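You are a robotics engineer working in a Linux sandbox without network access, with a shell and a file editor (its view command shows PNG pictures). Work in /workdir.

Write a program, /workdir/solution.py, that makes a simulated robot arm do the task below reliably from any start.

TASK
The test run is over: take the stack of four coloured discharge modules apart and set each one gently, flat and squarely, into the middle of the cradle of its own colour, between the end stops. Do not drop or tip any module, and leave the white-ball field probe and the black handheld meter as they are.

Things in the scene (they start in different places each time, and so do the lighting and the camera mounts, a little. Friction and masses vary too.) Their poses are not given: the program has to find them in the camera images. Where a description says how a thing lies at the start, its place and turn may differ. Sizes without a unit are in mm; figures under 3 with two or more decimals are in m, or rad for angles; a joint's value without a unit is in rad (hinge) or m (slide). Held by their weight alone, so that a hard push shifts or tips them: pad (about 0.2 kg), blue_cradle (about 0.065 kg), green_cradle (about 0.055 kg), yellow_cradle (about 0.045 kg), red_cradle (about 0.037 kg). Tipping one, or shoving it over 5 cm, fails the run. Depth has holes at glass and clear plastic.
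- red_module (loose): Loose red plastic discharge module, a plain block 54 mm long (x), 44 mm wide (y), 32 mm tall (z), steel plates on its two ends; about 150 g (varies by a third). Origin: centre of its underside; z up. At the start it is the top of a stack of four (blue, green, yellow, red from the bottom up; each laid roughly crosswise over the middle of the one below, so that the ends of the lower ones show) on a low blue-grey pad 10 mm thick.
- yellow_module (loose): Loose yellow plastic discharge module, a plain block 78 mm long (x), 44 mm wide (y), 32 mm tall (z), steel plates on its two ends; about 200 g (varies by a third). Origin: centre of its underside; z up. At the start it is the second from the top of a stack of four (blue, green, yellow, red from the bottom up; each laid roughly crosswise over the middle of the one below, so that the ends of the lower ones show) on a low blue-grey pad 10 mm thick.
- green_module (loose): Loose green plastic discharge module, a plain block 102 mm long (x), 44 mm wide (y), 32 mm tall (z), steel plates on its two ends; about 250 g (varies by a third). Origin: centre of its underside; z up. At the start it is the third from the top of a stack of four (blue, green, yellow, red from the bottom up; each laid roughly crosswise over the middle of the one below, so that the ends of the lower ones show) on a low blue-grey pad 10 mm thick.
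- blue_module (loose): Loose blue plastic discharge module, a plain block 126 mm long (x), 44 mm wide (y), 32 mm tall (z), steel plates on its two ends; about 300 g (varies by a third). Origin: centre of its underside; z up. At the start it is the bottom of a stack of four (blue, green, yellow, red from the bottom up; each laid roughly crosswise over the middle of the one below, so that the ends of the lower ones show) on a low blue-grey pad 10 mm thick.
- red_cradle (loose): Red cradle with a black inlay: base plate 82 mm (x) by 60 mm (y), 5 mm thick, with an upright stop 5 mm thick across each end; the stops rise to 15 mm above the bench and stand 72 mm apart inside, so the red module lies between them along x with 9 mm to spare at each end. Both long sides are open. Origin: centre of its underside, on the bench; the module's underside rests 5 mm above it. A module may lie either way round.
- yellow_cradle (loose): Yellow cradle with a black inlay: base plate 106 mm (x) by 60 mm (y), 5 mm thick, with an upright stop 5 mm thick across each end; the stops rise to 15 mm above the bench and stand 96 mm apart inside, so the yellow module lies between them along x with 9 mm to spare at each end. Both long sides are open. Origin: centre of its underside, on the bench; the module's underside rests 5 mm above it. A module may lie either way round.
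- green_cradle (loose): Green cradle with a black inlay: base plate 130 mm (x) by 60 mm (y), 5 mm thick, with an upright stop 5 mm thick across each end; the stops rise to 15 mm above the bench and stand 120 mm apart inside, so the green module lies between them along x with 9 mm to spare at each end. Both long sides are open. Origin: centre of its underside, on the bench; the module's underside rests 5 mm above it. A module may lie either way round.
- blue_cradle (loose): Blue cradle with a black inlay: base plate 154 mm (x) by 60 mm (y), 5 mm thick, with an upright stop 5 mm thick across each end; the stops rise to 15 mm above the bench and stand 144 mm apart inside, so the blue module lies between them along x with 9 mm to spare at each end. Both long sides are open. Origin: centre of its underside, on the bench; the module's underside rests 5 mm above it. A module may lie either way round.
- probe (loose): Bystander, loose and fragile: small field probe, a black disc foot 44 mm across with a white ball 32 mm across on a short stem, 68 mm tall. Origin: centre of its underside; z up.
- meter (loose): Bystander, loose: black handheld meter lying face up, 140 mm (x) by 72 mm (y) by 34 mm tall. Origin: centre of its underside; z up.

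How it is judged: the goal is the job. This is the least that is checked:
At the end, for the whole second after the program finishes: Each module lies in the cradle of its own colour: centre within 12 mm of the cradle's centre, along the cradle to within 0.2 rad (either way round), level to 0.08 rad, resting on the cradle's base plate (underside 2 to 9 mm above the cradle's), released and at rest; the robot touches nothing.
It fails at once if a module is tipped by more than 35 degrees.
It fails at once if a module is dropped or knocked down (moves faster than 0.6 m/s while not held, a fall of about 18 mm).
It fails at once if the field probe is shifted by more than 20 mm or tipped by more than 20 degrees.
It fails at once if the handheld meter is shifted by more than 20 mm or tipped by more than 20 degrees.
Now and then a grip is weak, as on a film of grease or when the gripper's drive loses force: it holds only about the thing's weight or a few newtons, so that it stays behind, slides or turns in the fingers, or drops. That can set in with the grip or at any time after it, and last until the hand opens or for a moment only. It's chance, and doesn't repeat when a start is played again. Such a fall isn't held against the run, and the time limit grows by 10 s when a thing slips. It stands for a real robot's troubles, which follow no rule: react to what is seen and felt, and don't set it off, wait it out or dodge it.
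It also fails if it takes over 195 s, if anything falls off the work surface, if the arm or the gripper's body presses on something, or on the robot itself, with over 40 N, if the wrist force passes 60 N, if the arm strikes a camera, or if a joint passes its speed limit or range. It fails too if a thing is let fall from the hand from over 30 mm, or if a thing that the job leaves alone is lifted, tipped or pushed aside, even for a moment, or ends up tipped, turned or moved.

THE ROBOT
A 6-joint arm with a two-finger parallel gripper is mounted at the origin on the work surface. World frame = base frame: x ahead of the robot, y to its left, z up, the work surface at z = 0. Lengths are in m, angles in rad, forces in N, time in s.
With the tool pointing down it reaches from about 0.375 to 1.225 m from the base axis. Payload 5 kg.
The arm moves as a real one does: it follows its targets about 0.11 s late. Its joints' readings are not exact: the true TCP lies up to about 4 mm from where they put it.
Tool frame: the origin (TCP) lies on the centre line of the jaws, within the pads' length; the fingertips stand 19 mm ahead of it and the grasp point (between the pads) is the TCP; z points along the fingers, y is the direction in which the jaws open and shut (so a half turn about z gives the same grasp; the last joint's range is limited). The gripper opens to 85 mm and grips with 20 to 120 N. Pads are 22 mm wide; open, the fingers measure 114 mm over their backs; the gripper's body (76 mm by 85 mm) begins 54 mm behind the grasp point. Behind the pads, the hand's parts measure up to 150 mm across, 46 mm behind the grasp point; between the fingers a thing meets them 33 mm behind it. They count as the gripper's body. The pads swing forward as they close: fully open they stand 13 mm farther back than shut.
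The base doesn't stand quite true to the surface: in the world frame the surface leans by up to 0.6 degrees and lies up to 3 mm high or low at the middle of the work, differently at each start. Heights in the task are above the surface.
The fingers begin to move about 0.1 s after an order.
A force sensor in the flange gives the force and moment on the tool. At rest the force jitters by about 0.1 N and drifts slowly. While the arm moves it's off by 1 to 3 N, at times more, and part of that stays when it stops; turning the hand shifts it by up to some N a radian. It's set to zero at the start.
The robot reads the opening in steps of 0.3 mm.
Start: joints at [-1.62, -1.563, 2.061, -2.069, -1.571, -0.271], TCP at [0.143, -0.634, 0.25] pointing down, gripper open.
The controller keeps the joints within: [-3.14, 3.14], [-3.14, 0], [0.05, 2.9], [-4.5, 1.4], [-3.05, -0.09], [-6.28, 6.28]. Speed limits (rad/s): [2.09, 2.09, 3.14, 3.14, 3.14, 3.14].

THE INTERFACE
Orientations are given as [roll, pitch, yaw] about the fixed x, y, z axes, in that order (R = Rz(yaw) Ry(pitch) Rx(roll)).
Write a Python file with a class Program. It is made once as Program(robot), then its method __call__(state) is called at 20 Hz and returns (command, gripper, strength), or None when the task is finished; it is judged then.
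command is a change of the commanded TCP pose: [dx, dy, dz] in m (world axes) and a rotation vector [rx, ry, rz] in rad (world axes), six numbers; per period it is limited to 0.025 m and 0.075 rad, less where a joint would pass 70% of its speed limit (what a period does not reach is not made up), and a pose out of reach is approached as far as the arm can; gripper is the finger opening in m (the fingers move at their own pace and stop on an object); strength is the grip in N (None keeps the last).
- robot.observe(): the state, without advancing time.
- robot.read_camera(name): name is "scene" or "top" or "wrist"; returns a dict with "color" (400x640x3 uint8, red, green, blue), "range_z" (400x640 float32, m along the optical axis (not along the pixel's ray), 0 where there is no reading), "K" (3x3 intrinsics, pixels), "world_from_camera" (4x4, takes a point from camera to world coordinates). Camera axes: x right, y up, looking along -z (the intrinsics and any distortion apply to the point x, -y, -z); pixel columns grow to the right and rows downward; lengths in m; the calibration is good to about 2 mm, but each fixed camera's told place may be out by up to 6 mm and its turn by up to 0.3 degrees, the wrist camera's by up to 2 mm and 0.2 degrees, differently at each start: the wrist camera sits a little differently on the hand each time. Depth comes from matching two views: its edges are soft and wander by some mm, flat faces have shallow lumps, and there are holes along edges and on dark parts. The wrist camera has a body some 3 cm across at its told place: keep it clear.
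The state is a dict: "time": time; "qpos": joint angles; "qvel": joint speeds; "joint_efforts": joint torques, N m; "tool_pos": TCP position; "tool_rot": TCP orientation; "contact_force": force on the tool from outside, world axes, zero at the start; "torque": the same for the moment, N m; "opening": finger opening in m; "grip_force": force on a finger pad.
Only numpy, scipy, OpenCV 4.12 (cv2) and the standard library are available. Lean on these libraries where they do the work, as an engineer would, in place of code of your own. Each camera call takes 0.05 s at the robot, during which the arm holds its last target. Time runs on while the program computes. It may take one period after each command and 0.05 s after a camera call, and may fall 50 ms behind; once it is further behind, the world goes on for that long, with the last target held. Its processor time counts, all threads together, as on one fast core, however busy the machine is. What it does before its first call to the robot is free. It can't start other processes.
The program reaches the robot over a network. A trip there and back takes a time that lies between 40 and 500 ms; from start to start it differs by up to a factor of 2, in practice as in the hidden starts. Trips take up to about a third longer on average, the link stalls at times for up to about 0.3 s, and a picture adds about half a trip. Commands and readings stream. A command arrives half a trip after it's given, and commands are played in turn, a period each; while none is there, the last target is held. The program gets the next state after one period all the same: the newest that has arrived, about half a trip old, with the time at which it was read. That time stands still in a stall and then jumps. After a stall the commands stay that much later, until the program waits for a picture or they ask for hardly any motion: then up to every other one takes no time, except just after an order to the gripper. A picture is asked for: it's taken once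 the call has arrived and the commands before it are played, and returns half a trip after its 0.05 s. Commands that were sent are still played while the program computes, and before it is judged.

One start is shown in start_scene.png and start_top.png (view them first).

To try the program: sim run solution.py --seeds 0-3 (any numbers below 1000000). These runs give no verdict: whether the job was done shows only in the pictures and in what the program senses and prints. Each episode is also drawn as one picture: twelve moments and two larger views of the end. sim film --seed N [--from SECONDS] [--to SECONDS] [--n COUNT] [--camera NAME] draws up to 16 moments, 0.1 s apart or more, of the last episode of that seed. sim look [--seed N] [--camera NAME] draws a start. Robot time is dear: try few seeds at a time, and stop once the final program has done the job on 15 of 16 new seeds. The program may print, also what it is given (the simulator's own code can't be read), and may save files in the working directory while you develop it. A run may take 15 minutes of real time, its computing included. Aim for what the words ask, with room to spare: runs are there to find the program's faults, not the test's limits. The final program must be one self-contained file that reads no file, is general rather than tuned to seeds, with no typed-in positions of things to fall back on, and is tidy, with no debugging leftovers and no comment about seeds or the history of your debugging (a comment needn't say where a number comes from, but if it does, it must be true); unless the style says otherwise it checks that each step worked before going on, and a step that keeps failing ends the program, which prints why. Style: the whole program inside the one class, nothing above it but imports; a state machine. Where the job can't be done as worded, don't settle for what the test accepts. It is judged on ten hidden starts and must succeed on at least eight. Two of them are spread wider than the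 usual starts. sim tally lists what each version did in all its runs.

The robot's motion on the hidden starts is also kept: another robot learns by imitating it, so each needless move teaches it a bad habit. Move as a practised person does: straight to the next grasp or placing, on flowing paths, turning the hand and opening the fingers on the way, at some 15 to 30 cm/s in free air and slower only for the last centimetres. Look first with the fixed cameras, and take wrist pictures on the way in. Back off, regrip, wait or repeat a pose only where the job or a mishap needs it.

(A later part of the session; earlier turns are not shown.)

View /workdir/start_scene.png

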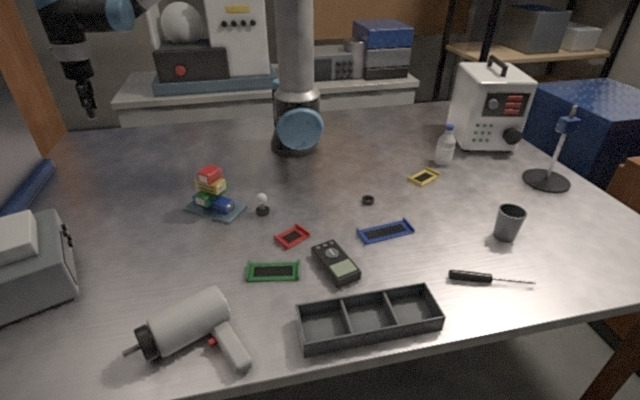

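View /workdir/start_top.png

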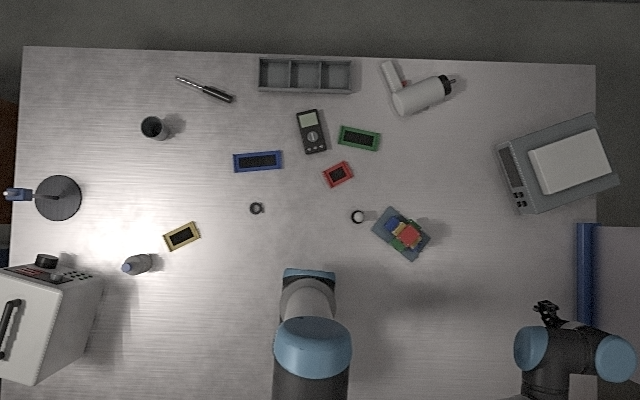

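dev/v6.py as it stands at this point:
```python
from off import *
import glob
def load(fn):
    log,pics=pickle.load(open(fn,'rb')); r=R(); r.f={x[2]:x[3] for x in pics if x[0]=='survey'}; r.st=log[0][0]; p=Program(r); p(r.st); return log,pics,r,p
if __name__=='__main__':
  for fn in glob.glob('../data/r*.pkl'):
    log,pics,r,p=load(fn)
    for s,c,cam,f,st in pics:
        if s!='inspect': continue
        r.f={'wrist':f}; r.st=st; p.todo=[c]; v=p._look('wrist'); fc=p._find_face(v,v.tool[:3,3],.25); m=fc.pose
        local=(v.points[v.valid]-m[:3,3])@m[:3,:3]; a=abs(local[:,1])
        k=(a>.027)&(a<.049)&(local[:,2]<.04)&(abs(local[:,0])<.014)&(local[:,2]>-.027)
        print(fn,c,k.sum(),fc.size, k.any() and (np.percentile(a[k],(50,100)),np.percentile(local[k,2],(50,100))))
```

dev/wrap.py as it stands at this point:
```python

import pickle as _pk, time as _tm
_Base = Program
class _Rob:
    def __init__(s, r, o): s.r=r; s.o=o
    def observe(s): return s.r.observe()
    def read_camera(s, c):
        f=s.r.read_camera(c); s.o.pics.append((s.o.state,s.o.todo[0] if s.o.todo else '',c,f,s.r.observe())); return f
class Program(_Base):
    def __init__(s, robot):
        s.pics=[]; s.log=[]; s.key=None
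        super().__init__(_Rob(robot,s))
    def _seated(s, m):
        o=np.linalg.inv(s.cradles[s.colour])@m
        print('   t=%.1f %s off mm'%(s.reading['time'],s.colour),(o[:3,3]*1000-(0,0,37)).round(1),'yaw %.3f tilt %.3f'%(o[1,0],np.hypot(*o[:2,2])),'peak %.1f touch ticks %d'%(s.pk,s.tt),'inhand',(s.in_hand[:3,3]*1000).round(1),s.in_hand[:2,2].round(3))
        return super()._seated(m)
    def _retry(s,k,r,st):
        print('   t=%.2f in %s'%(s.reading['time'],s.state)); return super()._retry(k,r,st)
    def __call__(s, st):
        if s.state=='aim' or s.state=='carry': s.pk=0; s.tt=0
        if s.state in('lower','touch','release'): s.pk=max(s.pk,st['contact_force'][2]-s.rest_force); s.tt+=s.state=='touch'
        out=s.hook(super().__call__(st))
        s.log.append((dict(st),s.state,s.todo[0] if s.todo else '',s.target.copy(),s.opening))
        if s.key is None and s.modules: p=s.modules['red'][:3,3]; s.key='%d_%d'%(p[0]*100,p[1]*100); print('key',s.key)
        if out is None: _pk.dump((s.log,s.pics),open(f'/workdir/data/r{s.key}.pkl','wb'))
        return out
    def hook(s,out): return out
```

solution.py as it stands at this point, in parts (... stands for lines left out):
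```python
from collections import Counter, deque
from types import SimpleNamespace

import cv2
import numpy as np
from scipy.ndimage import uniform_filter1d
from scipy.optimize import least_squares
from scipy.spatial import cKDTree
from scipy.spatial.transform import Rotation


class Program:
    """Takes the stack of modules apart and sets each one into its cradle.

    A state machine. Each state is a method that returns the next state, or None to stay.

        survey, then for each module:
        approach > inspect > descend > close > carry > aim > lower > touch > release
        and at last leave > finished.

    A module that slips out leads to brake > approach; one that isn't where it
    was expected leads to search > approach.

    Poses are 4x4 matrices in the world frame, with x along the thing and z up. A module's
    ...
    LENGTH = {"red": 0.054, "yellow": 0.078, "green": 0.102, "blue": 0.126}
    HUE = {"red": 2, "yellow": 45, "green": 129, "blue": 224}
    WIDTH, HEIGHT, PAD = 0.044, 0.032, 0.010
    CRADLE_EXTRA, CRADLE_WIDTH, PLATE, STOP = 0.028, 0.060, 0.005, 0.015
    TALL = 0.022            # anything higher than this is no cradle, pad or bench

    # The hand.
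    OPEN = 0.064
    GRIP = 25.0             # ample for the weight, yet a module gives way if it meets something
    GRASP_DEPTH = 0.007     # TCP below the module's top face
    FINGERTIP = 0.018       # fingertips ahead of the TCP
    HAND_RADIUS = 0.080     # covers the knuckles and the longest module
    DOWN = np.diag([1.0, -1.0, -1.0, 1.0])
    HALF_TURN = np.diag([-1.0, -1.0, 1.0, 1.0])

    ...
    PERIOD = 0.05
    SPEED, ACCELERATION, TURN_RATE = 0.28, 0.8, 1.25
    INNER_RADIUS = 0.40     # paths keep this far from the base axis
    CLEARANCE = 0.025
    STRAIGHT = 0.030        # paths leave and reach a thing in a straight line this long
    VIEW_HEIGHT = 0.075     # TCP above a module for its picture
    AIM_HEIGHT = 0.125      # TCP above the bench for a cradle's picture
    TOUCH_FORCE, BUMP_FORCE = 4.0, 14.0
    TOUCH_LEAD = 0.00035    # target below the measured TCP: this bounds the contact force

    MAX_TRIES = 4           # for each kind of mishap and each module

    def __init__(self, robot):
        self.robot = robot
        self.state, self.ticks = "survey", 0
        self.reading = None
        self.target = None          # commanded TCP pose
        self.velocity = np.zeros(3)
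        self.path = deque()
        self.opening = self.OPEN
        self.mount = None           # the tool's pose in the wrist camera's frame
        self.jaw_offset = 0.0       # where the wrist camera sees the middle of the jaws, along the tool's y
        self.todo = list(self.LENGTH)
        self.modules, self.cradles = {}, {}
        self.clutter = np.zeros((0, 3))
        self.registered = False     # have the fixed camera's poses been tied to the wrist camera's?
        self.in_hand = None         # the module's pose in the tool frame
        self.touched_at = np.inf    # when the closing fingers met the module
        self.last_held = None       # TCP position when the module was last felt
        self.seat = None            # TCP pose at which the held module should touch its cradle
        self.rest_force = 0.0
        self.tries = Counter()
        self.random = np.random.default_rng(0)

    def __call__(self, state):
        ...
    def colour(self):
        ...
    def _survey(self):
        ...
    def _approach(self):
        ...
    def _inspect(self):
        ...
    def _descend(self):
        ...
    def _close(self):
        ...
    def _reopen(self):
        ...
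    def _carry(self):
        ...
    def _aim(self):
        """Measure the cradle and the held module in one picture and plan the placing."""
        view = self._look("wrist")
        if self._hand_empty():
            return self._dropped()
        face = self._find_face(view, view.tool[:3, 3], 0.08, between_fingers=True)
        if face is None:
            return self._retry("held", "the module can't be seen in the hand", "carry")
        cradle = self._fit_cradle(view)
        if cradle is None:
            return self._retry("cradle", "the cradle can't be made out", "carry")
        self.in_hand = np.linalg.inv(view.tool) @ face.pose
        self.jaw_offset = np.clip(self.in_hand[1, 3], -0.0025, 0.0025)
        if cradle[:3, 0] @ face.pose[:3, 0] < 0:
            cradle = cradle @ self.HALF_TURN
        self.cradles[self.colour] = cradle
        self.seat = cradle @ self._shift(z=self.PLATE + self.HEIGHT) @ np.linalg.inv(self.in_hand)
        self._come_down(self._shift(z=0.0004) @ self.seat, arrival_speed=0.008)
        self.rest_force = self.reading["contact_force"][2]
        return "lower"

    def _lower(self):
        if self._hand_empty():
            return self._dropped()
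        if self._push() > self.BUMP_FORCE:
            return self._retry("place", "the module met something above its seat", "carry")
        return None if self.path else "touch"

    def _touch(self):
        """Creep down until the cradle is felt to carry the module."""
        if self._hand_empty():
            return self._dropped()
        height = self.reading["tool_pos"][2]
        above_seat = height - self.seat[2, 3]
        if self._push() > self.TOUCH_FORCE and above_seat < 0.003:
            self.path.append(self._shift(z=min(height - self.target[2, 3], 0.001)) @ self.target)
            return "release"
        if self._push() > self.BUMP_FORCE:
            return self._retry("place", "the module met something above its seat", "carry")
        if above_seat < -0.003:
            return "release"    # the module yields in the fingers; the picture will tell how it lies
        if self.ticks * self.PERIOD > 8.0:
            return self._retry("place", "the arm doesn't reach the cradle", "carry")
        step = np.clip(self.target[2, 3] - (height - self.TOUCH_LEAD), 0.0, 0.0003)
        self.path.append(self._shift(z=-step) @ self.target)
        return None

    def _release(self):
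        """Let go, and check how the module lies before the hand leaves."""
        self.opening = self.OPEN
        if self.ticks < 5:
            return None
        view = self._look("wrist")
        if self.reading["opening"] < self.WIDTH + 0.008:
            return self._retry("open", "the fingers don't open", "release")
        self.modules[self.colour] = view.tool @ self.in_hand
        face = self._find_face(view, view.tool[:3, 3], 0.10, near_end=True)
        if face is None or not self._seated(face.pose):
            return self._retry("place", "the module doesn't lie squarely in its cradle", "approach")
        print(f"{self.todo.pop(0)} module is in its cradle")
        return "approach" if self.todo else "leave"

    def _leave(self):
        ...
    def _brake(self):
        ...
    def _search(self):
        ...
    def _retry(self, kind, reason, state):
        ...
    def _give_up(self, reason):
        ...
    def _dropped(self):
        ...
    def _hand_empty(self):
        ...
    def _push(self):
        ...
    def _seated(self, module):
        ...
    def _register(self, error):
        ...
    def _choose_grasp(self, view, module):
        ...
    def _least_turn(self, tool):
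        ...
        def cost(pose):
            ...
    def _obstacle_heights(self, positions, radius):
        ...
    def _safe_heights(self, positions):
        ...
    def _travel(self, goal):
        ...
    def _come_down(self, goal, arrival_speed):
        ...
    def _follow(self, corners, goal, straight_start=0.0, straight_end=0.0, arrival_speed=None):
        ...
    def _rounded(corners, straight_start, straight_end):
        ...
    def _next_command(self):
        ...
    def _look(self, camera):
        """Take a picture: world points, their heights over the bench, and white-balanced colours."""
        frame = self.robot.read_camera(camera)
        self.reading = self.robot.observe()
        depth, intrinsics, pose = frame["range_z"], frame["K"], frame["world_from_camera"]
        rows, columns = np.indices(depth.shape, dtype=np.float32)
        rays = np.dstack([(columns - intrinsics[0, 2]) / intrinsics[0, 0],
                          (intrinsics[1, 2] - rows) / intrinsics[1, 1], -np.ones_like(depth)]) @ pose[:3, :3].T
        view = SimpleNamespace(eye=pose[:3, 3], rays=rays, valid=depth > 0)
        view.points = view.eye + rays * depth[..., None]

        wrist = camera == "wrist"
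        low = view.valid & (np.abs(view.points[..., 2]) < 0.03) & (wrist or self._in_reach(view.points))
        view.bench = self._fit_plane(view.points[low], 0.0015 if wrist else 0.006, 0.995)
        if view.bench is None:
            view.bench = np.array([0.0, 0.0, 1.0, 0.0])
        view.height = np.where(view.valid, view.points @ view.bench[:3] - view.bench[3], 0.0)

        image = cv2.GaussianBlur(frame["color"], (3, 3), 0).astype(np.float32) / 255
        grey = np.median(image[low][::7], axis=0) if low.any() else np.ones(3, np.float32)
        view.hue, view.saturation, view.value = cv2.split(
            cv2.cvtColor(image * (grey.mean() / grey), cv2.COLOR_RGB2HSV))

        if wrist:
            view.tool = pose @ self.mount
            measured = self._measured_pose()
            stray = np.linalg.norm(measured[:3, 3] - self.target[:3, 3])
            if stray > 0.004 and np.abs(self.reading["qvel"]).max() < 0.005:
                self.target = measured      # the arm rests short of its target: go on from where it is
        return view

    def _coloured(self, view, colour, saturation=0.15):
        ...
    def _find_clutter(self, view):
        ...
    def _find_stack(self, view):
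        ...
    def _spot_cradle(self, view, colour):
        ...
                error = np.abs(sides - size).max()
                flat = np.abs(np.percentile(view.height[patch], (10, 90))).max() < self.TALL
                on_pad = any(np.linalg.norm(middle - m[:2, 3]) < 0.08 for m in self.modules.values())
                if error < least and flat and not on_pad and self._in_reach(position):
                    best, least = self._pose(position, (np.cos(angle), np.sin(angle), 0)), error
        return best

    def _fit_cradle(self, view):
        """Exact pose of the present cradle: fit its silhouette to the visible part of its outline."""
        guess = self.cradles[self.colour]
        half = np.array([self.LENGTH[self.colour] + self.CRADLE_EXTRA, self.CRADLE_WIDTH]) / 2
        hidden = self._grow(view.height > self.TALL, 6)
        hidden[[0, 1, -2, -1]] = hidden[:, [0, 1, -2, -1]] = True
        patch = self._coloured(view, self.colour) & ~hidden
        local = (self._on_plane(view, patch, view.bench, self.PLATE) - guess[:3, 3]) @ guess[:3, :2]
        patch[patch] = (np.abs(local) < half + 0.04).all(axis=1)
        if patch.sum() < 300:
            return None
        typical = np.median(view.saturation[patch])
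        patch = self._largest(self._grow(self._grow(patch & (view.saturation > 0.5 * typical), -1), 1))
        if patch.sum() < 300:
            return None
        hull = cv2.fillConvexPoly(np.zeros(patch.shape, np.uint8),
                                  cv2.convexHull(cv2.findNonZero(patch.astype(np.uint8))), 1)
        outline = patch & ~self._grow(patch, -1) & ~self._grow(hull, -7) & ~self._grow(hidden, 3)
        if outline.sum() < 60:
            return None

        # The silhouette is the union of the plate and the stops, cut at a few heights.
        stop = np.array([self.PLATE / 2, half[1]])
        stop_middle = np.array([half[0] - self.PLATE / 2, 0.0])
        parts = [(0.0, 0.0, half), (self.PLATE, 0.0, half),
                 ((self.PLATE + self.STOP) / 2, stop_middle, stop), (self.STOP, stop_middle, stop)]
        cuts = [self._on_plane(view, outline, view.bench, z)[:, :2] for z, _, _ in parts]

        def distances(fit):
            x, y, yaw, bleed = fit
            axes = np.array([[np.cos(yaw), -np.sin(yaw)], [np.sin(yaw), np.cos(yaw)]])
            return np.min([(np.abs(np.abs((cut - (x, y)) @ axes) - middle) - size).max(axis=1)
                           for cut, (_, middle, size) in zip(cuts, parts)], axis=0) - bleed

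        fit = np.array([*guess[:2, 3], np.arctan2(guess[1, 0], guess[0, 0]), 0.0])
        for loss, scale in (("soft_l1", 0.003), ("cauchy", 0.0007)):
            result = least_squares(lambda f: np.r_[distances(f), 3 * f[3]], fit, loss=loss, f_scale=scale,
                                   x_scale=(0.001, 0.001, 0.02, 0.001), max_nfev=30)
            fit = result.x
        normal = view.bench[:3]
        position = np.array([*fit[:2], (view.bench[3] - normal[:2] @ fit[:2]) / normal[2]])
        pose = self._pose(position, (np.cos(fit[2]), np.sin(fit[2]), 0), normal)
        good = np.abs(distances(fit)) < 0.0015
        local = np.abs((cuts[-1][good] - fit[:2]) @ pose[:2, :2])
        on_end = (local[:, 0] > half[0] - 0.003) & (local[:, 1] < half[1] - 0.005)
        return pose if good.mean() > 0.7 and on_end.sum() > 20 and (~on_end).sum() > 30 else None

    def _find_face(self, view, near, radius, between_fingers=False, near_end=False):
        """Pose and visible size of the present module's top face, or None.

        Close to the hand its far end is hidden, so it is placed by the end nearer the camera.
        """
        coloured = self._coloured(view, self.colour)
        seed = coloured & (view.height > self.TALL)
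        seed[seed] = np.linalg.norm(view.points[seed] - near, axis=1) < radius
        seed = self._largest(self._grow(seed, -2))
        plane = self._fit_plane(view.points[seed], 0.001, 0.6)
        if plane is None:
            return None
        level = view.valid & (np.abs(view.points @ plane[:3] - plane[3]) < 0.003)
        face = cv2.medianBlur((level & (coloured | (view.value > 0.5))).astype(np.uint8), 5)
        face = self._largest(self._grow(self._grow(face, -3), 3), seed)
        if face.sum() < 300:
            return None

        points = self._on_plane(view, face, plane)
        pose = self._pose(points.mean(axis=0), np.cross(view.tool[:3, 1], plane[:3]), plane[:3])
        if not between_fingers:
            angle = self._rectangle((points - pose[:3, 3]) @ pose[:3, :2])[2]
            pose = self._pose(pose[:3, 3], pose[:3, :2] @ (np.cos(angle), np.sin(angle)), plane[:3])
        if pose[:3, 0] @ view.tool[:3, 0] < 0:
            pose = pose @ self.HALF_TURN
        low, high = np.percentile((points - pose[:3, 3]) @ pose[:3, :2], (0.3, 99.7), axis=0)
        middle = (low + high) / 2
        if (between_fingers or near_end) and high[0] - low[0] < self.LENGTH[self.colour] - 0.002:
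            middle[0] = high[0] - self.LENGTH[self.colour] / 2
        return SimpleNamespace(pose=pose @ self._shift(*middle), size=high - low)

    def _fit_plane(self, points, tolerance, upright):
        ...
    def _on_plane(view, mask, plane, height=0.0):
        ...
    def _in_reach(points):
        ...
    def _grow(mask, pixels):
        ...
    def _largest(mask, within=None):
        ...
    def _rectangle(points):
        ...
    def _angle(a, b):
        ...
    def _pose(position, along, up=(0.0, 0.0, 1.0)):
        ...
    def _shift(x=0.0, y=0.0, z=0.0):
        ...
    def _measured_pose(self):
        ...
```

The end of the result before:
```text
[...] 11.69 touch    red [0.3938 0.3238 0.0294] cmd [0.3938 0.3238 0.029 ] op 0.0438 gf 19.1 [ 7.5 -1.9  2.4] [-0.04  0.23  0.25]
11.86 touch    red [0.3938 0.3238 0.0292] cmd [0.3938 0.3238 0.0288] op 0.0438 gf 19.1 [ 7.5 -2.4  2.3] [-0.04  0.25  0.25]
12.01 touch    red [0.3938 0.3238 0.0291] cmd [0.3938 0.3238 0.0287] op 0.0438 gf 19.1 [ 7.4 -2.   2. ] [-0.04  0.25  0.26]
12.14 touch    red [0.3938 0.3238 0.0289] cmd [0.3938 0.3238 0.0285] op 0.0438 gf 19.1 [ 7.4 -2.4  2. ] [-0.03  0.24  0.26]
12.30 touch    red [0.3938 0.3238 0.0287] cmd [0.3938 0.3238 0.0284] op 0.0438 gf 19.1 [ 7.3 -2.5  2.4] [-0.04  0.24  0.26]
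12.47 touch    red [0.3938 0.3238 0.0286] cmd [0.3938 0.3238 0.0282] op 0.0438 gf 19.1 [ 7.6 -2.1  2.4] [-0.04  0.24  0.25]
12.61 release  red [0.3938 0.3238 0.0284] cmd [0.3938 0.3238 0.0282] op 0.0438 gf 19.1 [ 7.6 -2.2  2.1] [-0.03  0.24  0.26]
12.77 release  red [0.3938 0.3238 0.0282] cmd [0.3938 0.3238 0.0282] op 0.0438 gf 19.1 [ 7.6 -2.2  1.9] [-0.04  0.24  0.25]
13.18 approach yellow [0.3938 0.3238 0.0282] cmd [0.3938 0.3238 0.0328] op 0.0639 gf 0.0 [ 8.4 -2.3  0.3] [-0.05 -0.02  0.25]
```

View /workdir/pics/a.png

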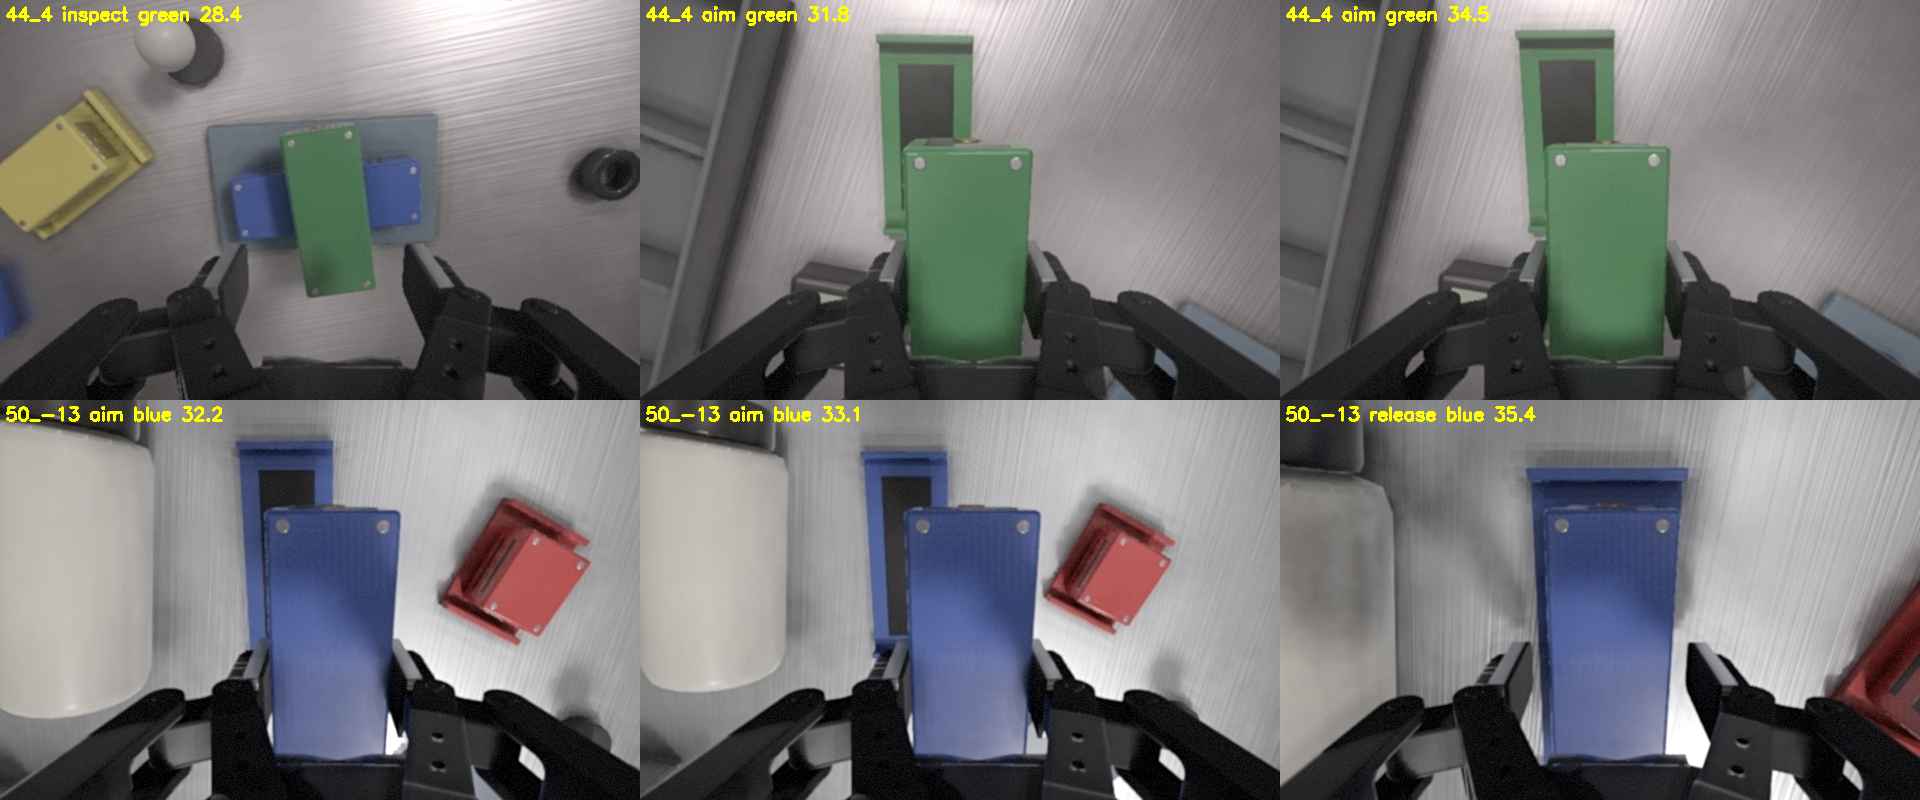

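```bash
cd /workdir/dev; cat > v7.py <<'E'
from v6 import *
def proj(f,P):
    T=np.linalg.inv(f['world_from_camera']); q=P@T[:3,:3].T+T[:3,3]; K=f['K']
    return np.stack([K[0,2]+K[0,0]*q[:,0]/-q[:,2],K[1,2]-K[1,1]*q[:,1]/-q[:,2]],1)
def box(im,f,T,l,w,z,col,S):
    P=np.array([(l/2,w/2,z),(-l/2,w/2,z),(-l/2,-w/2,z),(l/2,-w/2,z)])@T[:3,:3].T+T[:3,3]
    cv2.polylines(im,[(((proj(f,P)+.5)*S-.5)*16).astype('i4')],True,col,1,cv2.LINE_AA,4)
ims=[]
for spec in sys.argv[1:]:
    key,a,b=spec.split(':'); log,pics,r,p=load(f'../data/r{key}.pkl'); 
    for s,c,cam,f,st in pics:
        if cam!='wrist' or s=='survey': continue
        r.f={'wrist':f}; r.st=st; p.todo=[c]; v=p._look('wrist')
        if not p.registered: p._register(p._find_face(v,v.tool[:3,3],.25).pose[:3,3]-p.modules[c][:3,3])
        if not float(a)<st['time']<float(b): continue
        fc=p._find_face(v,v.tool[:3,3],.25,between_fingers=s=='aim',near_end=s=='release'); q=p._fit_cradle(v) if s!='inspect' else None
        im=cv2.resize(f['color'][...,::-1],None,fx=2,fy=2,interpolation=cv2.INTER_CUBIC)
        if fc: ih=np.linalg.inv(v.tool)@fc.pose; print(key,s,c,st['time'],ih[:3,3],ih[:2,2],fc.size,'bench',v.bench); box(im,f,fc.pose,p.LENGTH[c],.044,0,(0,255,255),2)
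        print('   guess',p.cradles[c][:3,3],yaw(p.cradles[c]),q is not None and (q[:3,3],yaw(q)))
        if q is not None:
            box(im,f,q,p.LENGTH[c]+.028,.06,.015,(255,0,255),2)
        ims.append(im[:,400:900])
cv2.imwrite('../pics/a.png',np.hstack(ims))
E
python3 v7.py 44_4:28:36 50_-13:31:33
```

View /workdir/pics/a.png

```text
44_4 inspect green 28.4417 [-0.0002  0.0018  0.0745] [0.0096 0.0118] [0.0988 0.041 ] bench [ 0.0071 -0.014   0.9999  0.0016]
   guess [ 0.7121 -0.076  -0.0024] 1.95 False
44_4 aim green 31.7667 [-0.0005 -0.0017 -0.0065] [0.0004 0.0014] [0.0803 0.0434] bench [ 0.0042 -0.0163  0.9999  0.0025]
   guess [ 0.7121 -0.076  -0.0024] 1.95 (array([ 0.7092, -0.0682, -0.0016]), 1.943)
44_4 aim green 34.525 [-0.0006 -0.0018 -0.0069] [ 0.0974 -0.0014] [0.0779 0.0434] bench [ 0.0037 -0.0159  0.9999  0.0021]
   guess [ 0.7121 -0.076  -0.0024] 1.95 (array([ 0.709 , -0.0662, -0.0016]), 1.951)
50_-13 aim blue 32.1583 [-0.0008 -0.0005 -0.0069] [ 0.0012 -0.0006] [0.0908 0.043 ] bench [ 0.0027 -0.0141  0.9999  0.0045]
   guess [ 0.6355 -0.3371 -0.0023] 1.693 False
```

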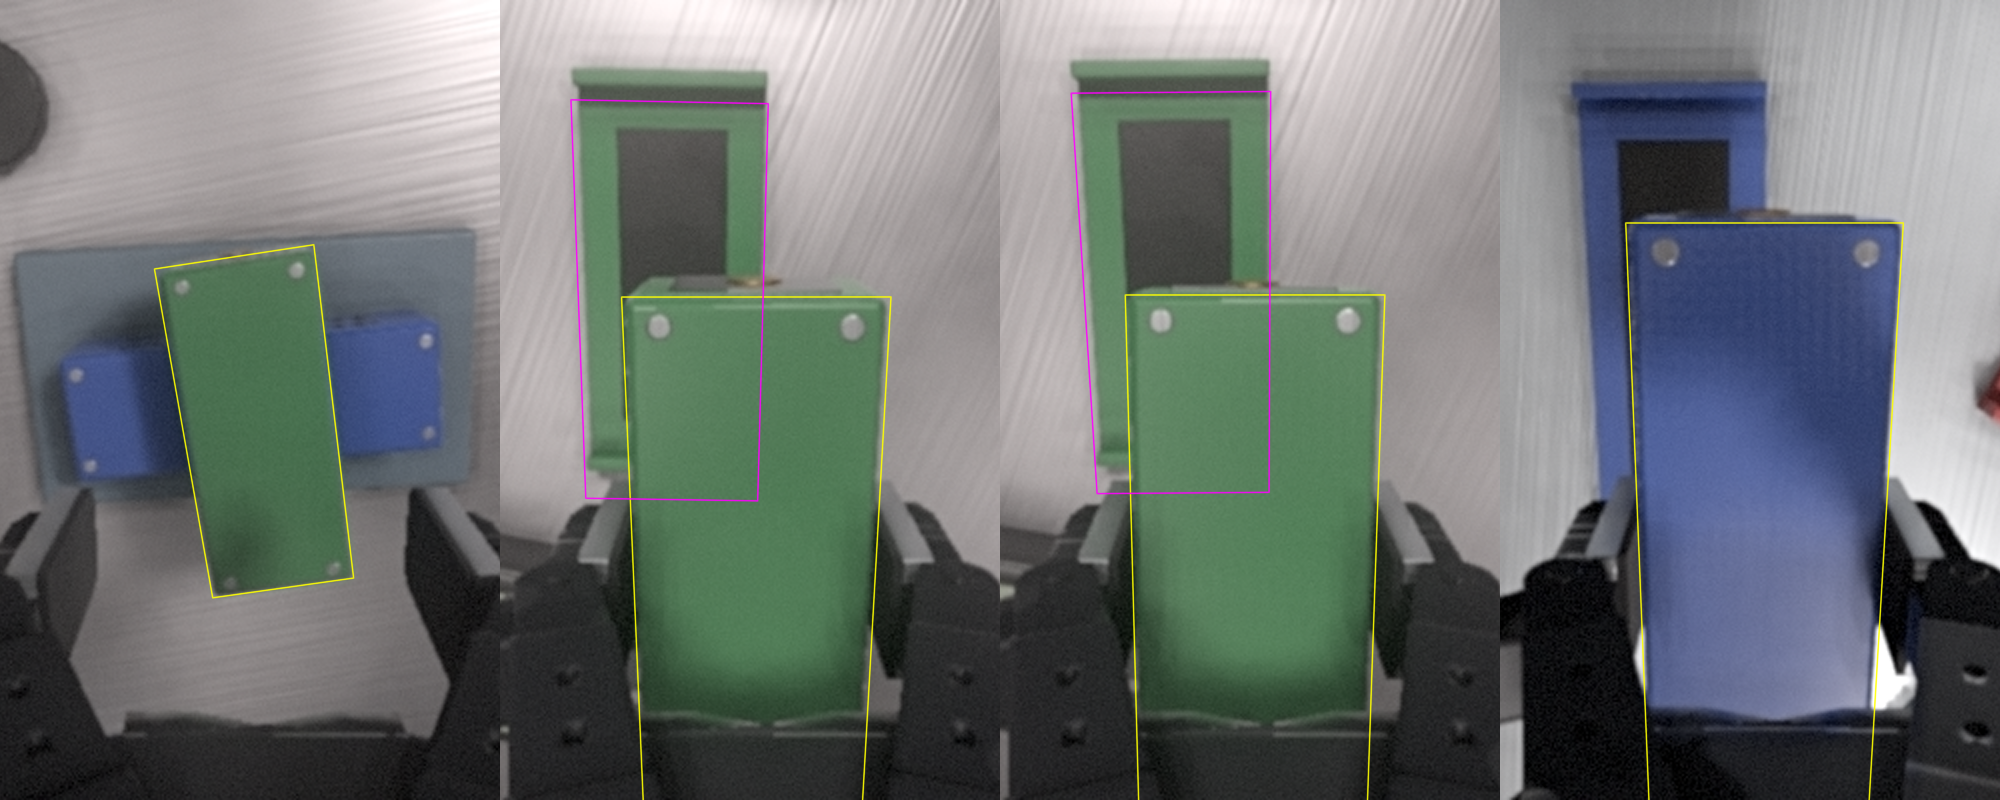

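```bash
cd /workdir/dev; cat > v8.py <<'E'
from v6 import *
out={c:[] for c in Program.LENGTH}
for fn in glob.glob('../data/r*.pkl'):
    log,pics,r,p=load(fn)
    for s,c,cam,f,st in pics:
        if s not in('inspect','aim'): continue
        r.f={'wrist':f}; r.st=st; v=p._look('wrist')
        for k in p.LENGTH:
            m=p._coloured(v,k,.2)&(v.height<.02)&(v.value>.15)
            cs,h=cv2.findContours(m.astype('u1'),cv2.RETR_CCOMP,cv2.CHAIN_APPROX_NONE)
            for cc,hh in zip(cs,h[0] if h is not None else []):
                if hh[3]<0 or cv2.contourArea(cc)<1000: continue
                hole=cv2.drawContours(np.zeros(m.shape,'u1'),[cc],0,1,-1)>0
                g=f['color'].max(2); ring=p._grow(hole,6)&~p._grow(hole,3); t=(np.median(g[hole])+np.median(g[ring]))/2
                d=p._largest(p._grow(hole,6)&(cv2.GaussianBlur(g,(3,3),0)<t))
                if v.height[p._grow(d,4)].max()>.02: continue
                out[k].append(p._rectangle(p._on_plane(v,d,v.bench,.005)[:,:2])[1])
for k in out: print(k,len(out[k]),np.median(out[k],0),np.array(out[k])[:8].T)
E
python3 v8.py
```

```text
red 14 [0.0497 0.0355] [[0.0498 0.0496 0.05   0.0496 0.0536 0.0497 0.0496 0.0502]
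 [0.0353 0.0355 0.0354 0.0356 0.0403 0.0356 0.0354 0.0357]]
yellow 4 [0.0728 0.0348] [[0.0735 0.0729 0.0726 0.0727]
 [0.0348 0.035  0.0348 0.0348]]
green 1 [0.0979 0.0357] [[0.0979]
 [0.0357]]
blue 1 [0.1222 0.0359] [[0.1222]
 [0.0359]]
```

```bash
cd /workdir; cat > dev/p2.py <<'E'
s=open('/workdir/solution.py').read()
def rep(a,b):
    global s
    assert s.count(a)==1,(a,s.count(a)); s=s.replace(a,b)
a=s.index("    def _fit_cradle"); b=s.index("    def _find_face")
s=s[:a]+'''    def _fit_cradle(self, view, wide=False):
        """Exact pose of the present cradle, or None.

        Its colour ends at the rim and at the black inlay. The pose is the one at which the
        colour falls off most across those edges, as far as they are in view.
        """
        guess = self.cradles[self.colour]
        inside, outside, across_end = self._cradle_edges()
        likeness = np.cos(np.radians(view.hue - self.HUE[self.colour])).clip(0.0) ** 2
        colour = (likeness * view.saturation * view.value / (view.value + 0.15)).astype(np.float32)
        colour[self._grow(view.height > self.TALL, 6)] = np.nan
        normal = view.bench[:3]
        origin = guess[:3, 3] + (0, 0, (view.bench[3] - normal @ guess[:3, 3]) / normal[2])
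        base = self._pose(origin, guess[:3, 0], normal)
        projection = (view.projection @ base).astype(np.float32)

        def falls(fits):
            """Fall in colour across each edge point for each (x, y, yaw); NaN where hidden."""
            x, y, yaw = np.atleast_2d(fits).astype(np.float32).T[..., None]
            samples = []
            for px, py, pz in (inside.T, outside.T):
                qx, qy = x + px * np.cos(yaw) - py * np.sin(yaw), y + px * np.sin(yaw) + py * np.cos(yaw)
                u, v, w = (a * qx + b * qy + (c * pz + d) for a, b, c, d in projection)
                samples.append(cv2.remap(colour, u / w, v / w, cv2.INTER_LINEAR, borderValue=np.nan))
            return samples[0] - samples[1]

        best = np.zeros(3)
        first = (22, 8) if wide else (10, 2)
        for step, (slides, turns) in ((0.0025, first), (0.001, (3, 3)), (0.0003, (3, 3))):
            grid = np.mgrid[-slides:slides + 1, -slides:slides + 1, -turns:turns + 1].reshape(3, -1).T
            fits = best + grid * (step, step, 20 * step)
            scores = [np.nansum(falls(part), axis=1) for part in np.array_split(fits, 1 + len(fits) // 5000)]
            best = fits[np.concatenate(scores).argmax()]

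        fall = falls(best)[0]
        seen = ~np.isnan(fall)
        if min((seen & across_end).sum(), (seen & ~across_end).sum()) < 12:
            return None
        sharp = fall > max(0.015, 0.25 * np.median(fall[seen]))
        if min(sharp[seen & across_end].mean(), sharp[seen & ~across_end].mean()) < 0.75:
            return None
        return base @ self._pose((*best[:2], 0), (np.cos(best[2]), np.sin(best[2]), 0))

    def _cradle_edges(self):
        """Pairs of points just on and just off the cradle's colour, and which of them lie across its ends."""
        length = self.LENGTH[self.colour]
        outlines = ((length + self.CRADLE_EXTRA, self.CRADLE_WIDTH, self.STOP, 1),
                    (length - self.INLAY_SHORTER, self.INLAY_WIDTH, self.PLATE, -1))
        points, outward = [], []
        for long, wide, end_height, sign in outlines:
            for side in (-1, 1):
                for x in np.arange(0.006 - long / 2, long / 2 - 0.005, 0.004):
                    points.append((x, side * wide / 2, self.PLATE))
                    outward.append((0, side * sign, 0))
                for y in np.arange(0.003 - wide / 2, wide / 2 - 0.002, 0.003):
                    points.append((side * long / 2, y, end_height))
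                    outward.append((side * sign, 0, 0))
        points, outward = np.float32(points), np.float32(outward)
        return points - 0.0015 * outward, points + 0.0015 * outward, outward[:, 0] != 0

'''+s[b:]
rep("from scipy.optimize import least_squares\n","")
rep("    TALL = ","    INLAY_SHORTER, INLAY_WIDTH = 0.004, 0.036       # the inlay is this much shorter than the module\n    TALL = ")
rep("""        view.points = view.eye""","""        view.projection = intrinsics @ (self.DOWN @ np.linalg.inv(pose))[:3]
        view.points = view.eye""")
rep("""        cradle = self._fit_cradle(view)
""","""        cradle = self._fit_cradle(view)
        if cradle is None:
            cradle = self._fit_cradle(view, wide=True)
""")
rep("GRIP = 25.0 ","GRIP = 20.0 ")
rep("TOUCH_FORCE, BUMP_FORCE = 4.0, 14.0","TOUCH_FORCE, BUMP_FORCE = 2.0, 12.0")
rep("""        self._come_down(self._shift(z=0.0004) @ self.seat, arrival_speed=0.008)
        self.rest_force = self.reading["contact_force"][2]
""","""        self._come_down(self._shift(z=self.seat_error + 0.0002) @ self.seat, arrival_speed=0.008)
        self.rest_force = self.free_force = self.reading["contact_force"][2]
""")
a=s.index("    def _lower"); b=s.index("    def _release")
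s=s[:a]+'''    def _lower(self):
        """Lower the module to just above its seat, then creep until the cradle is felt to carry it."""
        if self._hand_empty():
            return self._dropped()
        height, force = self.reading["tool_pos"][2], self.reading["contact_force"][2]
        above_seat = height - self.seat[2, 3]
        if above_seat > 0.0025:
            if self._push() > self.BUMP_FORCE:
                return self._retry("place", "the module met something above its seat", "carry")
            self.free_force += 0.3 * (force - self.free_force)
        elif force - self.free_force > self.TOUCH_FORCE or above_seat < -0.0025:
            self.seat_error = np.clip(above_seat, -0.001, 0.001)
            self.path = deque([self._shift(z=max(height - self.target[2, 3], 0.0)) @ self.target])
            return "release"
        if self.ticks * self.PERIOD > 12.0:
            return self._retry("place", "the arm doesn't reach the cradle", "carry")
        if not self.path:
            step = np.clip(self.target[2, 3] - height + self.TOUCH_LEAD, 0.0, self.TOUCH_LEAD / 2)
            self.path.append(self._shift(z=-step) @ self.target)
        return None

'''+s[b:]
rep("lower > touch > release","lower > release")
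rep("""        self.rest_force = 0.0
""","""        self.seat_error = 0.0006    # how far above its seat the last module touched
        self.rest_force = 0.0       # upward force at the last picture
        self.free_force = 0.0       # the same just before the touch
""")
open('/workdir/solution.py','w').write(s)
E
python3 dev/p2.py; cd dev; sed -i "s/s.tt+=s.state=='touch'/s.tt+=s.state=='lower'/" wrap.py; cat > v9.py <<'E'
from v6 import *
for fn in sorted(glob.glob('../data/r*.pkl')):
    log,pics,r,p=load(fn); res={}
    for s,c,cam,f,st in pics:
        if cam!='wrist' or s=='survey': continue
        r.f={'wrist':f}; r.st=st; p.todo=[c]+[k for k in p.LENGTH if k!=c]; v=p._look('wrist')
        if not p.registered: p._register(p._find_face(v,v.tool[:3,3],.25).pose[:3,3]-p.modules[c][:3,3])
        if s=='inspect': continue
        t=time.process_time(); q=p._fit_cradle(v); t=time.process_time()-t
        if q is None: print(fn,s,c,'FAIL'); continue
        d=np.linalg.inv(p.cradles[c])@q
        if s=='aim':
            t2=time.process_time(); w=p._fit_cradle(v,True); t2=time.process_time()-t2
            res[c]=q; line=f'{fn[8:]} {c} vs top {(d[:2,3]*1000).round(1)} {d[1,0]:.3f} t {t:.3f} {t2:.2f} wide {w is not None and np.abs(w-q)[:3,3].max().round(4)}'
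        else:
            e=np.linalg.inv(res[c])@q; m=np.linalg.inv(q)@p._find_face(v,v.tool[:3,3],.1,near_end=True).pose
            print(line,'| rel-aim',(e[:2,3]*1000).round(1),round(e[1,0],3),'| module in cradle',(m[:2,3]*1000).round(1),round(m[1,0],3))
E
OMP_NUM_THREADS=1 python3 v9.py
```

```text
../data/r31_28.pkl release red FAIL
r31_28.pkl yellow vs top [-1.8 -1.9] -0.012 t 0.011 0.12 wide 0.0 | rel-aim [ 0.8 -0.1] 0.002 | module in cradle [-0.6 -1.1] 0.014
r31_28.pkl green vs top [ 5.7 -5. ] -0.000 t 0.013 0.15 wide 0.0 | rel-aim [-1.  -1.9] -0.002 | module in cradle [0.1 1.8] -0.017
r31_28.pkl blue vs top [ 4.3 -3.8] -0.014 t 0.015 0.18 wide 0.0 | rel-aim [-0.3 -1.6] 0.0 | module in cradle [-0.4  1.6] -0.001
../data/r36_27.pkl release red FAIL
r36_27.pkl yellow vs top [ 2.1 -5. ] 0.000 t 0.014 0.12 wide 0.0 | rel-aim [-2.4 -0.3] -0.002 | module in cradle [2.2 1. ] -0.006
r36_27.pkl green vs top [ 2.8 -5.3] 0.024 t 0.014 0.17 wide 0.0 | rel-aim [-0.3 -1.9] -0.006 | module in cradle [-0.2  1.4] 0.001
r36_27.pkl blue vs top [ 3.8 -2.5] -0.006 t 0.017 0.20 wide 0.0 | rel-aim [ 0.  -2.2] -0.008 | module in cradle [-0.2  1.3] 0.0
r38_-30.pkl red vs top [4.7 4. ] 0.006 t 0.011 0.11 wide 0.0 | rel-aim [0.7 1. ] -0.014 | module in cradle [-1.  -0.7] 0.009
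r38_-30.pkl yellow vs top [ 4.6 -1.5] -0.078 t 0.013 0.12 wide 0.0 | rel-aim [-0.1  1.1] -0.016 | module in cradle [-0.2 -1.3] 0.017
r38_-30.pkl green vs top [7.5 3.2] -0.006 t 0.014 0.14 wide 0.0 | rel-aim [-0.4 -1.7] -0.014 | module in cradle [-0.3  1.4] -0.017
r38_-30.pkl blue vs top [2.5 6.5] 0.000 t 0.015 0.18 wide 0.0 | rel-aim [-0.  -1.2] 0.0 | module in cradle [-0.3  1.2] 0.003
../data/r44_4.pkl release red FAIL
r44_4.pkl yellow vs top [-1.2  1.8] 0.006 t 0.014 0.12 wide 0.0 | rel-aim [-2.3 -1.8] -0.02 | module in cradle [1.5 1.3] -0.01
r50_-11.pkl red vs top [-1.2  0.3] 0.020 t 0.010 0.10 wide 0.0 | rel-aim [0.2 1.5] -0.016 | module in cradle [-0.2 -1.4] 0.014
r50_-11.pkl yellow vs top [ 2.9 -0.7] 0.006 t 0.013 0.11 wide 0.0 | rel-aim [-1.   1.7] 0.0 | module in cradle [ 0.2 -1.6] 0.021
r50_-11.pkl green vs top [-1.9  4.7] -0.006 t 0.014 0.14 wide 0.0 | rel-aim [-0.   1.3] -0.002 | module in cradle [ 0.4 -1.1] 0.004
r50_-11.pkl blue vs top [-1.   5.4] -0.000 t 0.015 0.19 wide 0.0 | rel-aim [-0.5  0.8] 0.006 | module in cradle [ 0.6 -1.6] 0.005
r50_-13.pkl red vs top [1.  1.3] -0.000 t 0.012 0.10 wide 0.0 | rel-aim [-1.  -1.9] 0.006 | module in cradle [0.8 1.7] -0.002
r50_-13.pkl yellow vs top [-2.8  4. ] -0.020 t 0.013 0.12 wide 0.0 | rel-aim [-0.1 -1.2] -0.0 | module in cradle [-0.2  1.5] -0.005
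r50_-13.pkl green vs top [1.3 5.3] -0.014 t 0.015 0.14 wide 0.0 | rel-aim [ 0.  -1.5] 0.004 | module in cradle [-0.5  1.8] -0.006
r50_-13.pkl blue vs top [3.5 1.8] -0.000 t 0.015 0.19 wide 0.0 | rel-aim [-1.6 -2.5] -0.014 | module in cradle [0.7 1.7] -0.003
../data/r51_17.pkl release red FAIL
r51_17.pkl yellow vs top [ 2.2 -0.3] -0.008 t 0.012 0.11 wide 0.0 | rel-aim [0.9 0.3] 0.0 | module in cradle [-1.4 -1.1] 0.005
r51_17.pkl green vs top [5.3 1. ] -0.012 t 0.013 0.17 wide 0.0 | rel-aim [-0.3  0.9] -0.002 | module in cradle [-0.3 -1. ] 0.006
r51_17.pkl blue vs top [-4.7  3.5] -0.006 t 0.018 0.20 wide 0.0 | rel-aim [0.4 0. ] 0.006 | module in cradle [-0.2 -1.1] 0.006
r52_-3.pkl red vs top [-4.3  0.7] -0.012 t 0.012 0.10 wide 0.0 | rel-aim [-1. -2.] -0.016 | module in cradle [1.7 1.4] -0.016
r52_-3.pkl yellow vs top [ 4.  -2.9] -0.020 t 0.012 0.13 wide 0.0 | rel-aim [-1.8 -1.8] -0.012 | module in cradle [1.4 1.7] -0.019
r52_-3.pkl green vs top [-2.5  1.8] -0.008 t 0.015 0.18 wide 0.0 | rel-aim [ 0.  -2.5] -0.006 | module in cradle [0.1 1.9] -0.007
r52_-3.pkl blue vs top [ 3.2 -1.5] -0.000 t 0.015 0.21 wide 0.0 | rel-aim [-1.  -2.2] -0.01 | module in cradle [0.8 1.7] -0.002
r54_5.pkl red vs top [ 0. -0.] 0.000 t 0.011 0.10 wide 0.0 | rel-aim [-0.  1.] -0.02 | module in cradle [ 0.5 -1.1] 0.024
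../data/r54_5.pkl release yellow FAIL
../data/r54_5.pkl release green FAIL
r54_5.pkl blue vs top [-1.   0.3] -0.006 t 0.016 0.19 wide 0.0 | rel-aim [-0.   1.4] -0.002 | module in cradle [ 0.8 -1.6] 0.006
r57_15.pkl red vs top [-0.3 -3.2] -0.036 t 0.011 0.10 wide 0.0 | rel-aim [-1.2 -0.8] -0.024 | module in cradle [0.9 1.1] -0.022
r57_15.pkl yellow vs top [ 0.3 -2.8] 0.006 t 0.012 0.12 wide 0.0 | rel-aim [-1.5 -0.4] -0.006 | module in cradle [0.4 1.4] -0.013
r57_15.pkl green vs top [ 1.  -7.5] -0.006 t 0.015 0.13 wide 0.0 | rel-aim [-0.7 -1.5] -0.01 | module in cradle [0.3 1.5] -0.004
r57_15.pkl blue vs top [-0.6  2.5] 0.012 t 0.014 0.15 wide 0.0 | rel-aim [-0.4 -1.5] -0.006 | module in cradle [-0.2  1.6] -0.007
r62_-19.pkl red vs top [-1.3  5.4] 0.008 t 0.011 0.09 wide 0.0 | rel-aim [-0.2 -1.6] -0.026 | module in cradle [0.3 1.6] -0.041
r62_-19.pkl yellow vs top [2.2 0.7] -0.008 t 0.012 0.12 wide 0.0 | rel-aim [-1.8 -1. ] -0.01 | module in cradle [0.7 1.4] -0.02
r62_-19.pkl green vs top [-5.7  3.8] 0.006 t 0.013 0.14 wide 0.0 | rel-aim [ 1.  -1.6] -0.012 | module in cradle [-1.5  1.3] -0.012
r62_-19.pkl blue vs top [ 2.1 -1. ] 0.000 t 0.015 0.15 wide 0.0 | rel-aim [-1.1 -0.9] -0.008 | module in cradle [0.5 1.2] -0.012
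r65_14.pkl red vs top [-0.6  0.3] -0.014 t 0.010 0.09 wide 0.0 | rel-aim [-1.2 -1. ] -0.014 | module in cradle [1.8 1.3] -0.012
r65_14.pkl yellow vs top [-2.2  3.5] -0.020 t 0.012 0.11 wide 0.0 | rel-aim [-1.  -1.7] 0.006 | module in cradle [1.3 1.5] 0.013
r65_14.pkl green vs top [ 0. -1.] -0.006 t 0.014 0.17 wide 0.0 | rel-aim [-0.4 -1.2] 0.0 | module in cradle [0.3 1.9] 0.005
r65_14.pkl blue vs top [-2.5  3.2] 0.000 t 0.017 0.21 wide 0.0 | rel-aim [ 0.3 -1.7] -0.006 | module in cradle [0.1 1.5] -0.003
```

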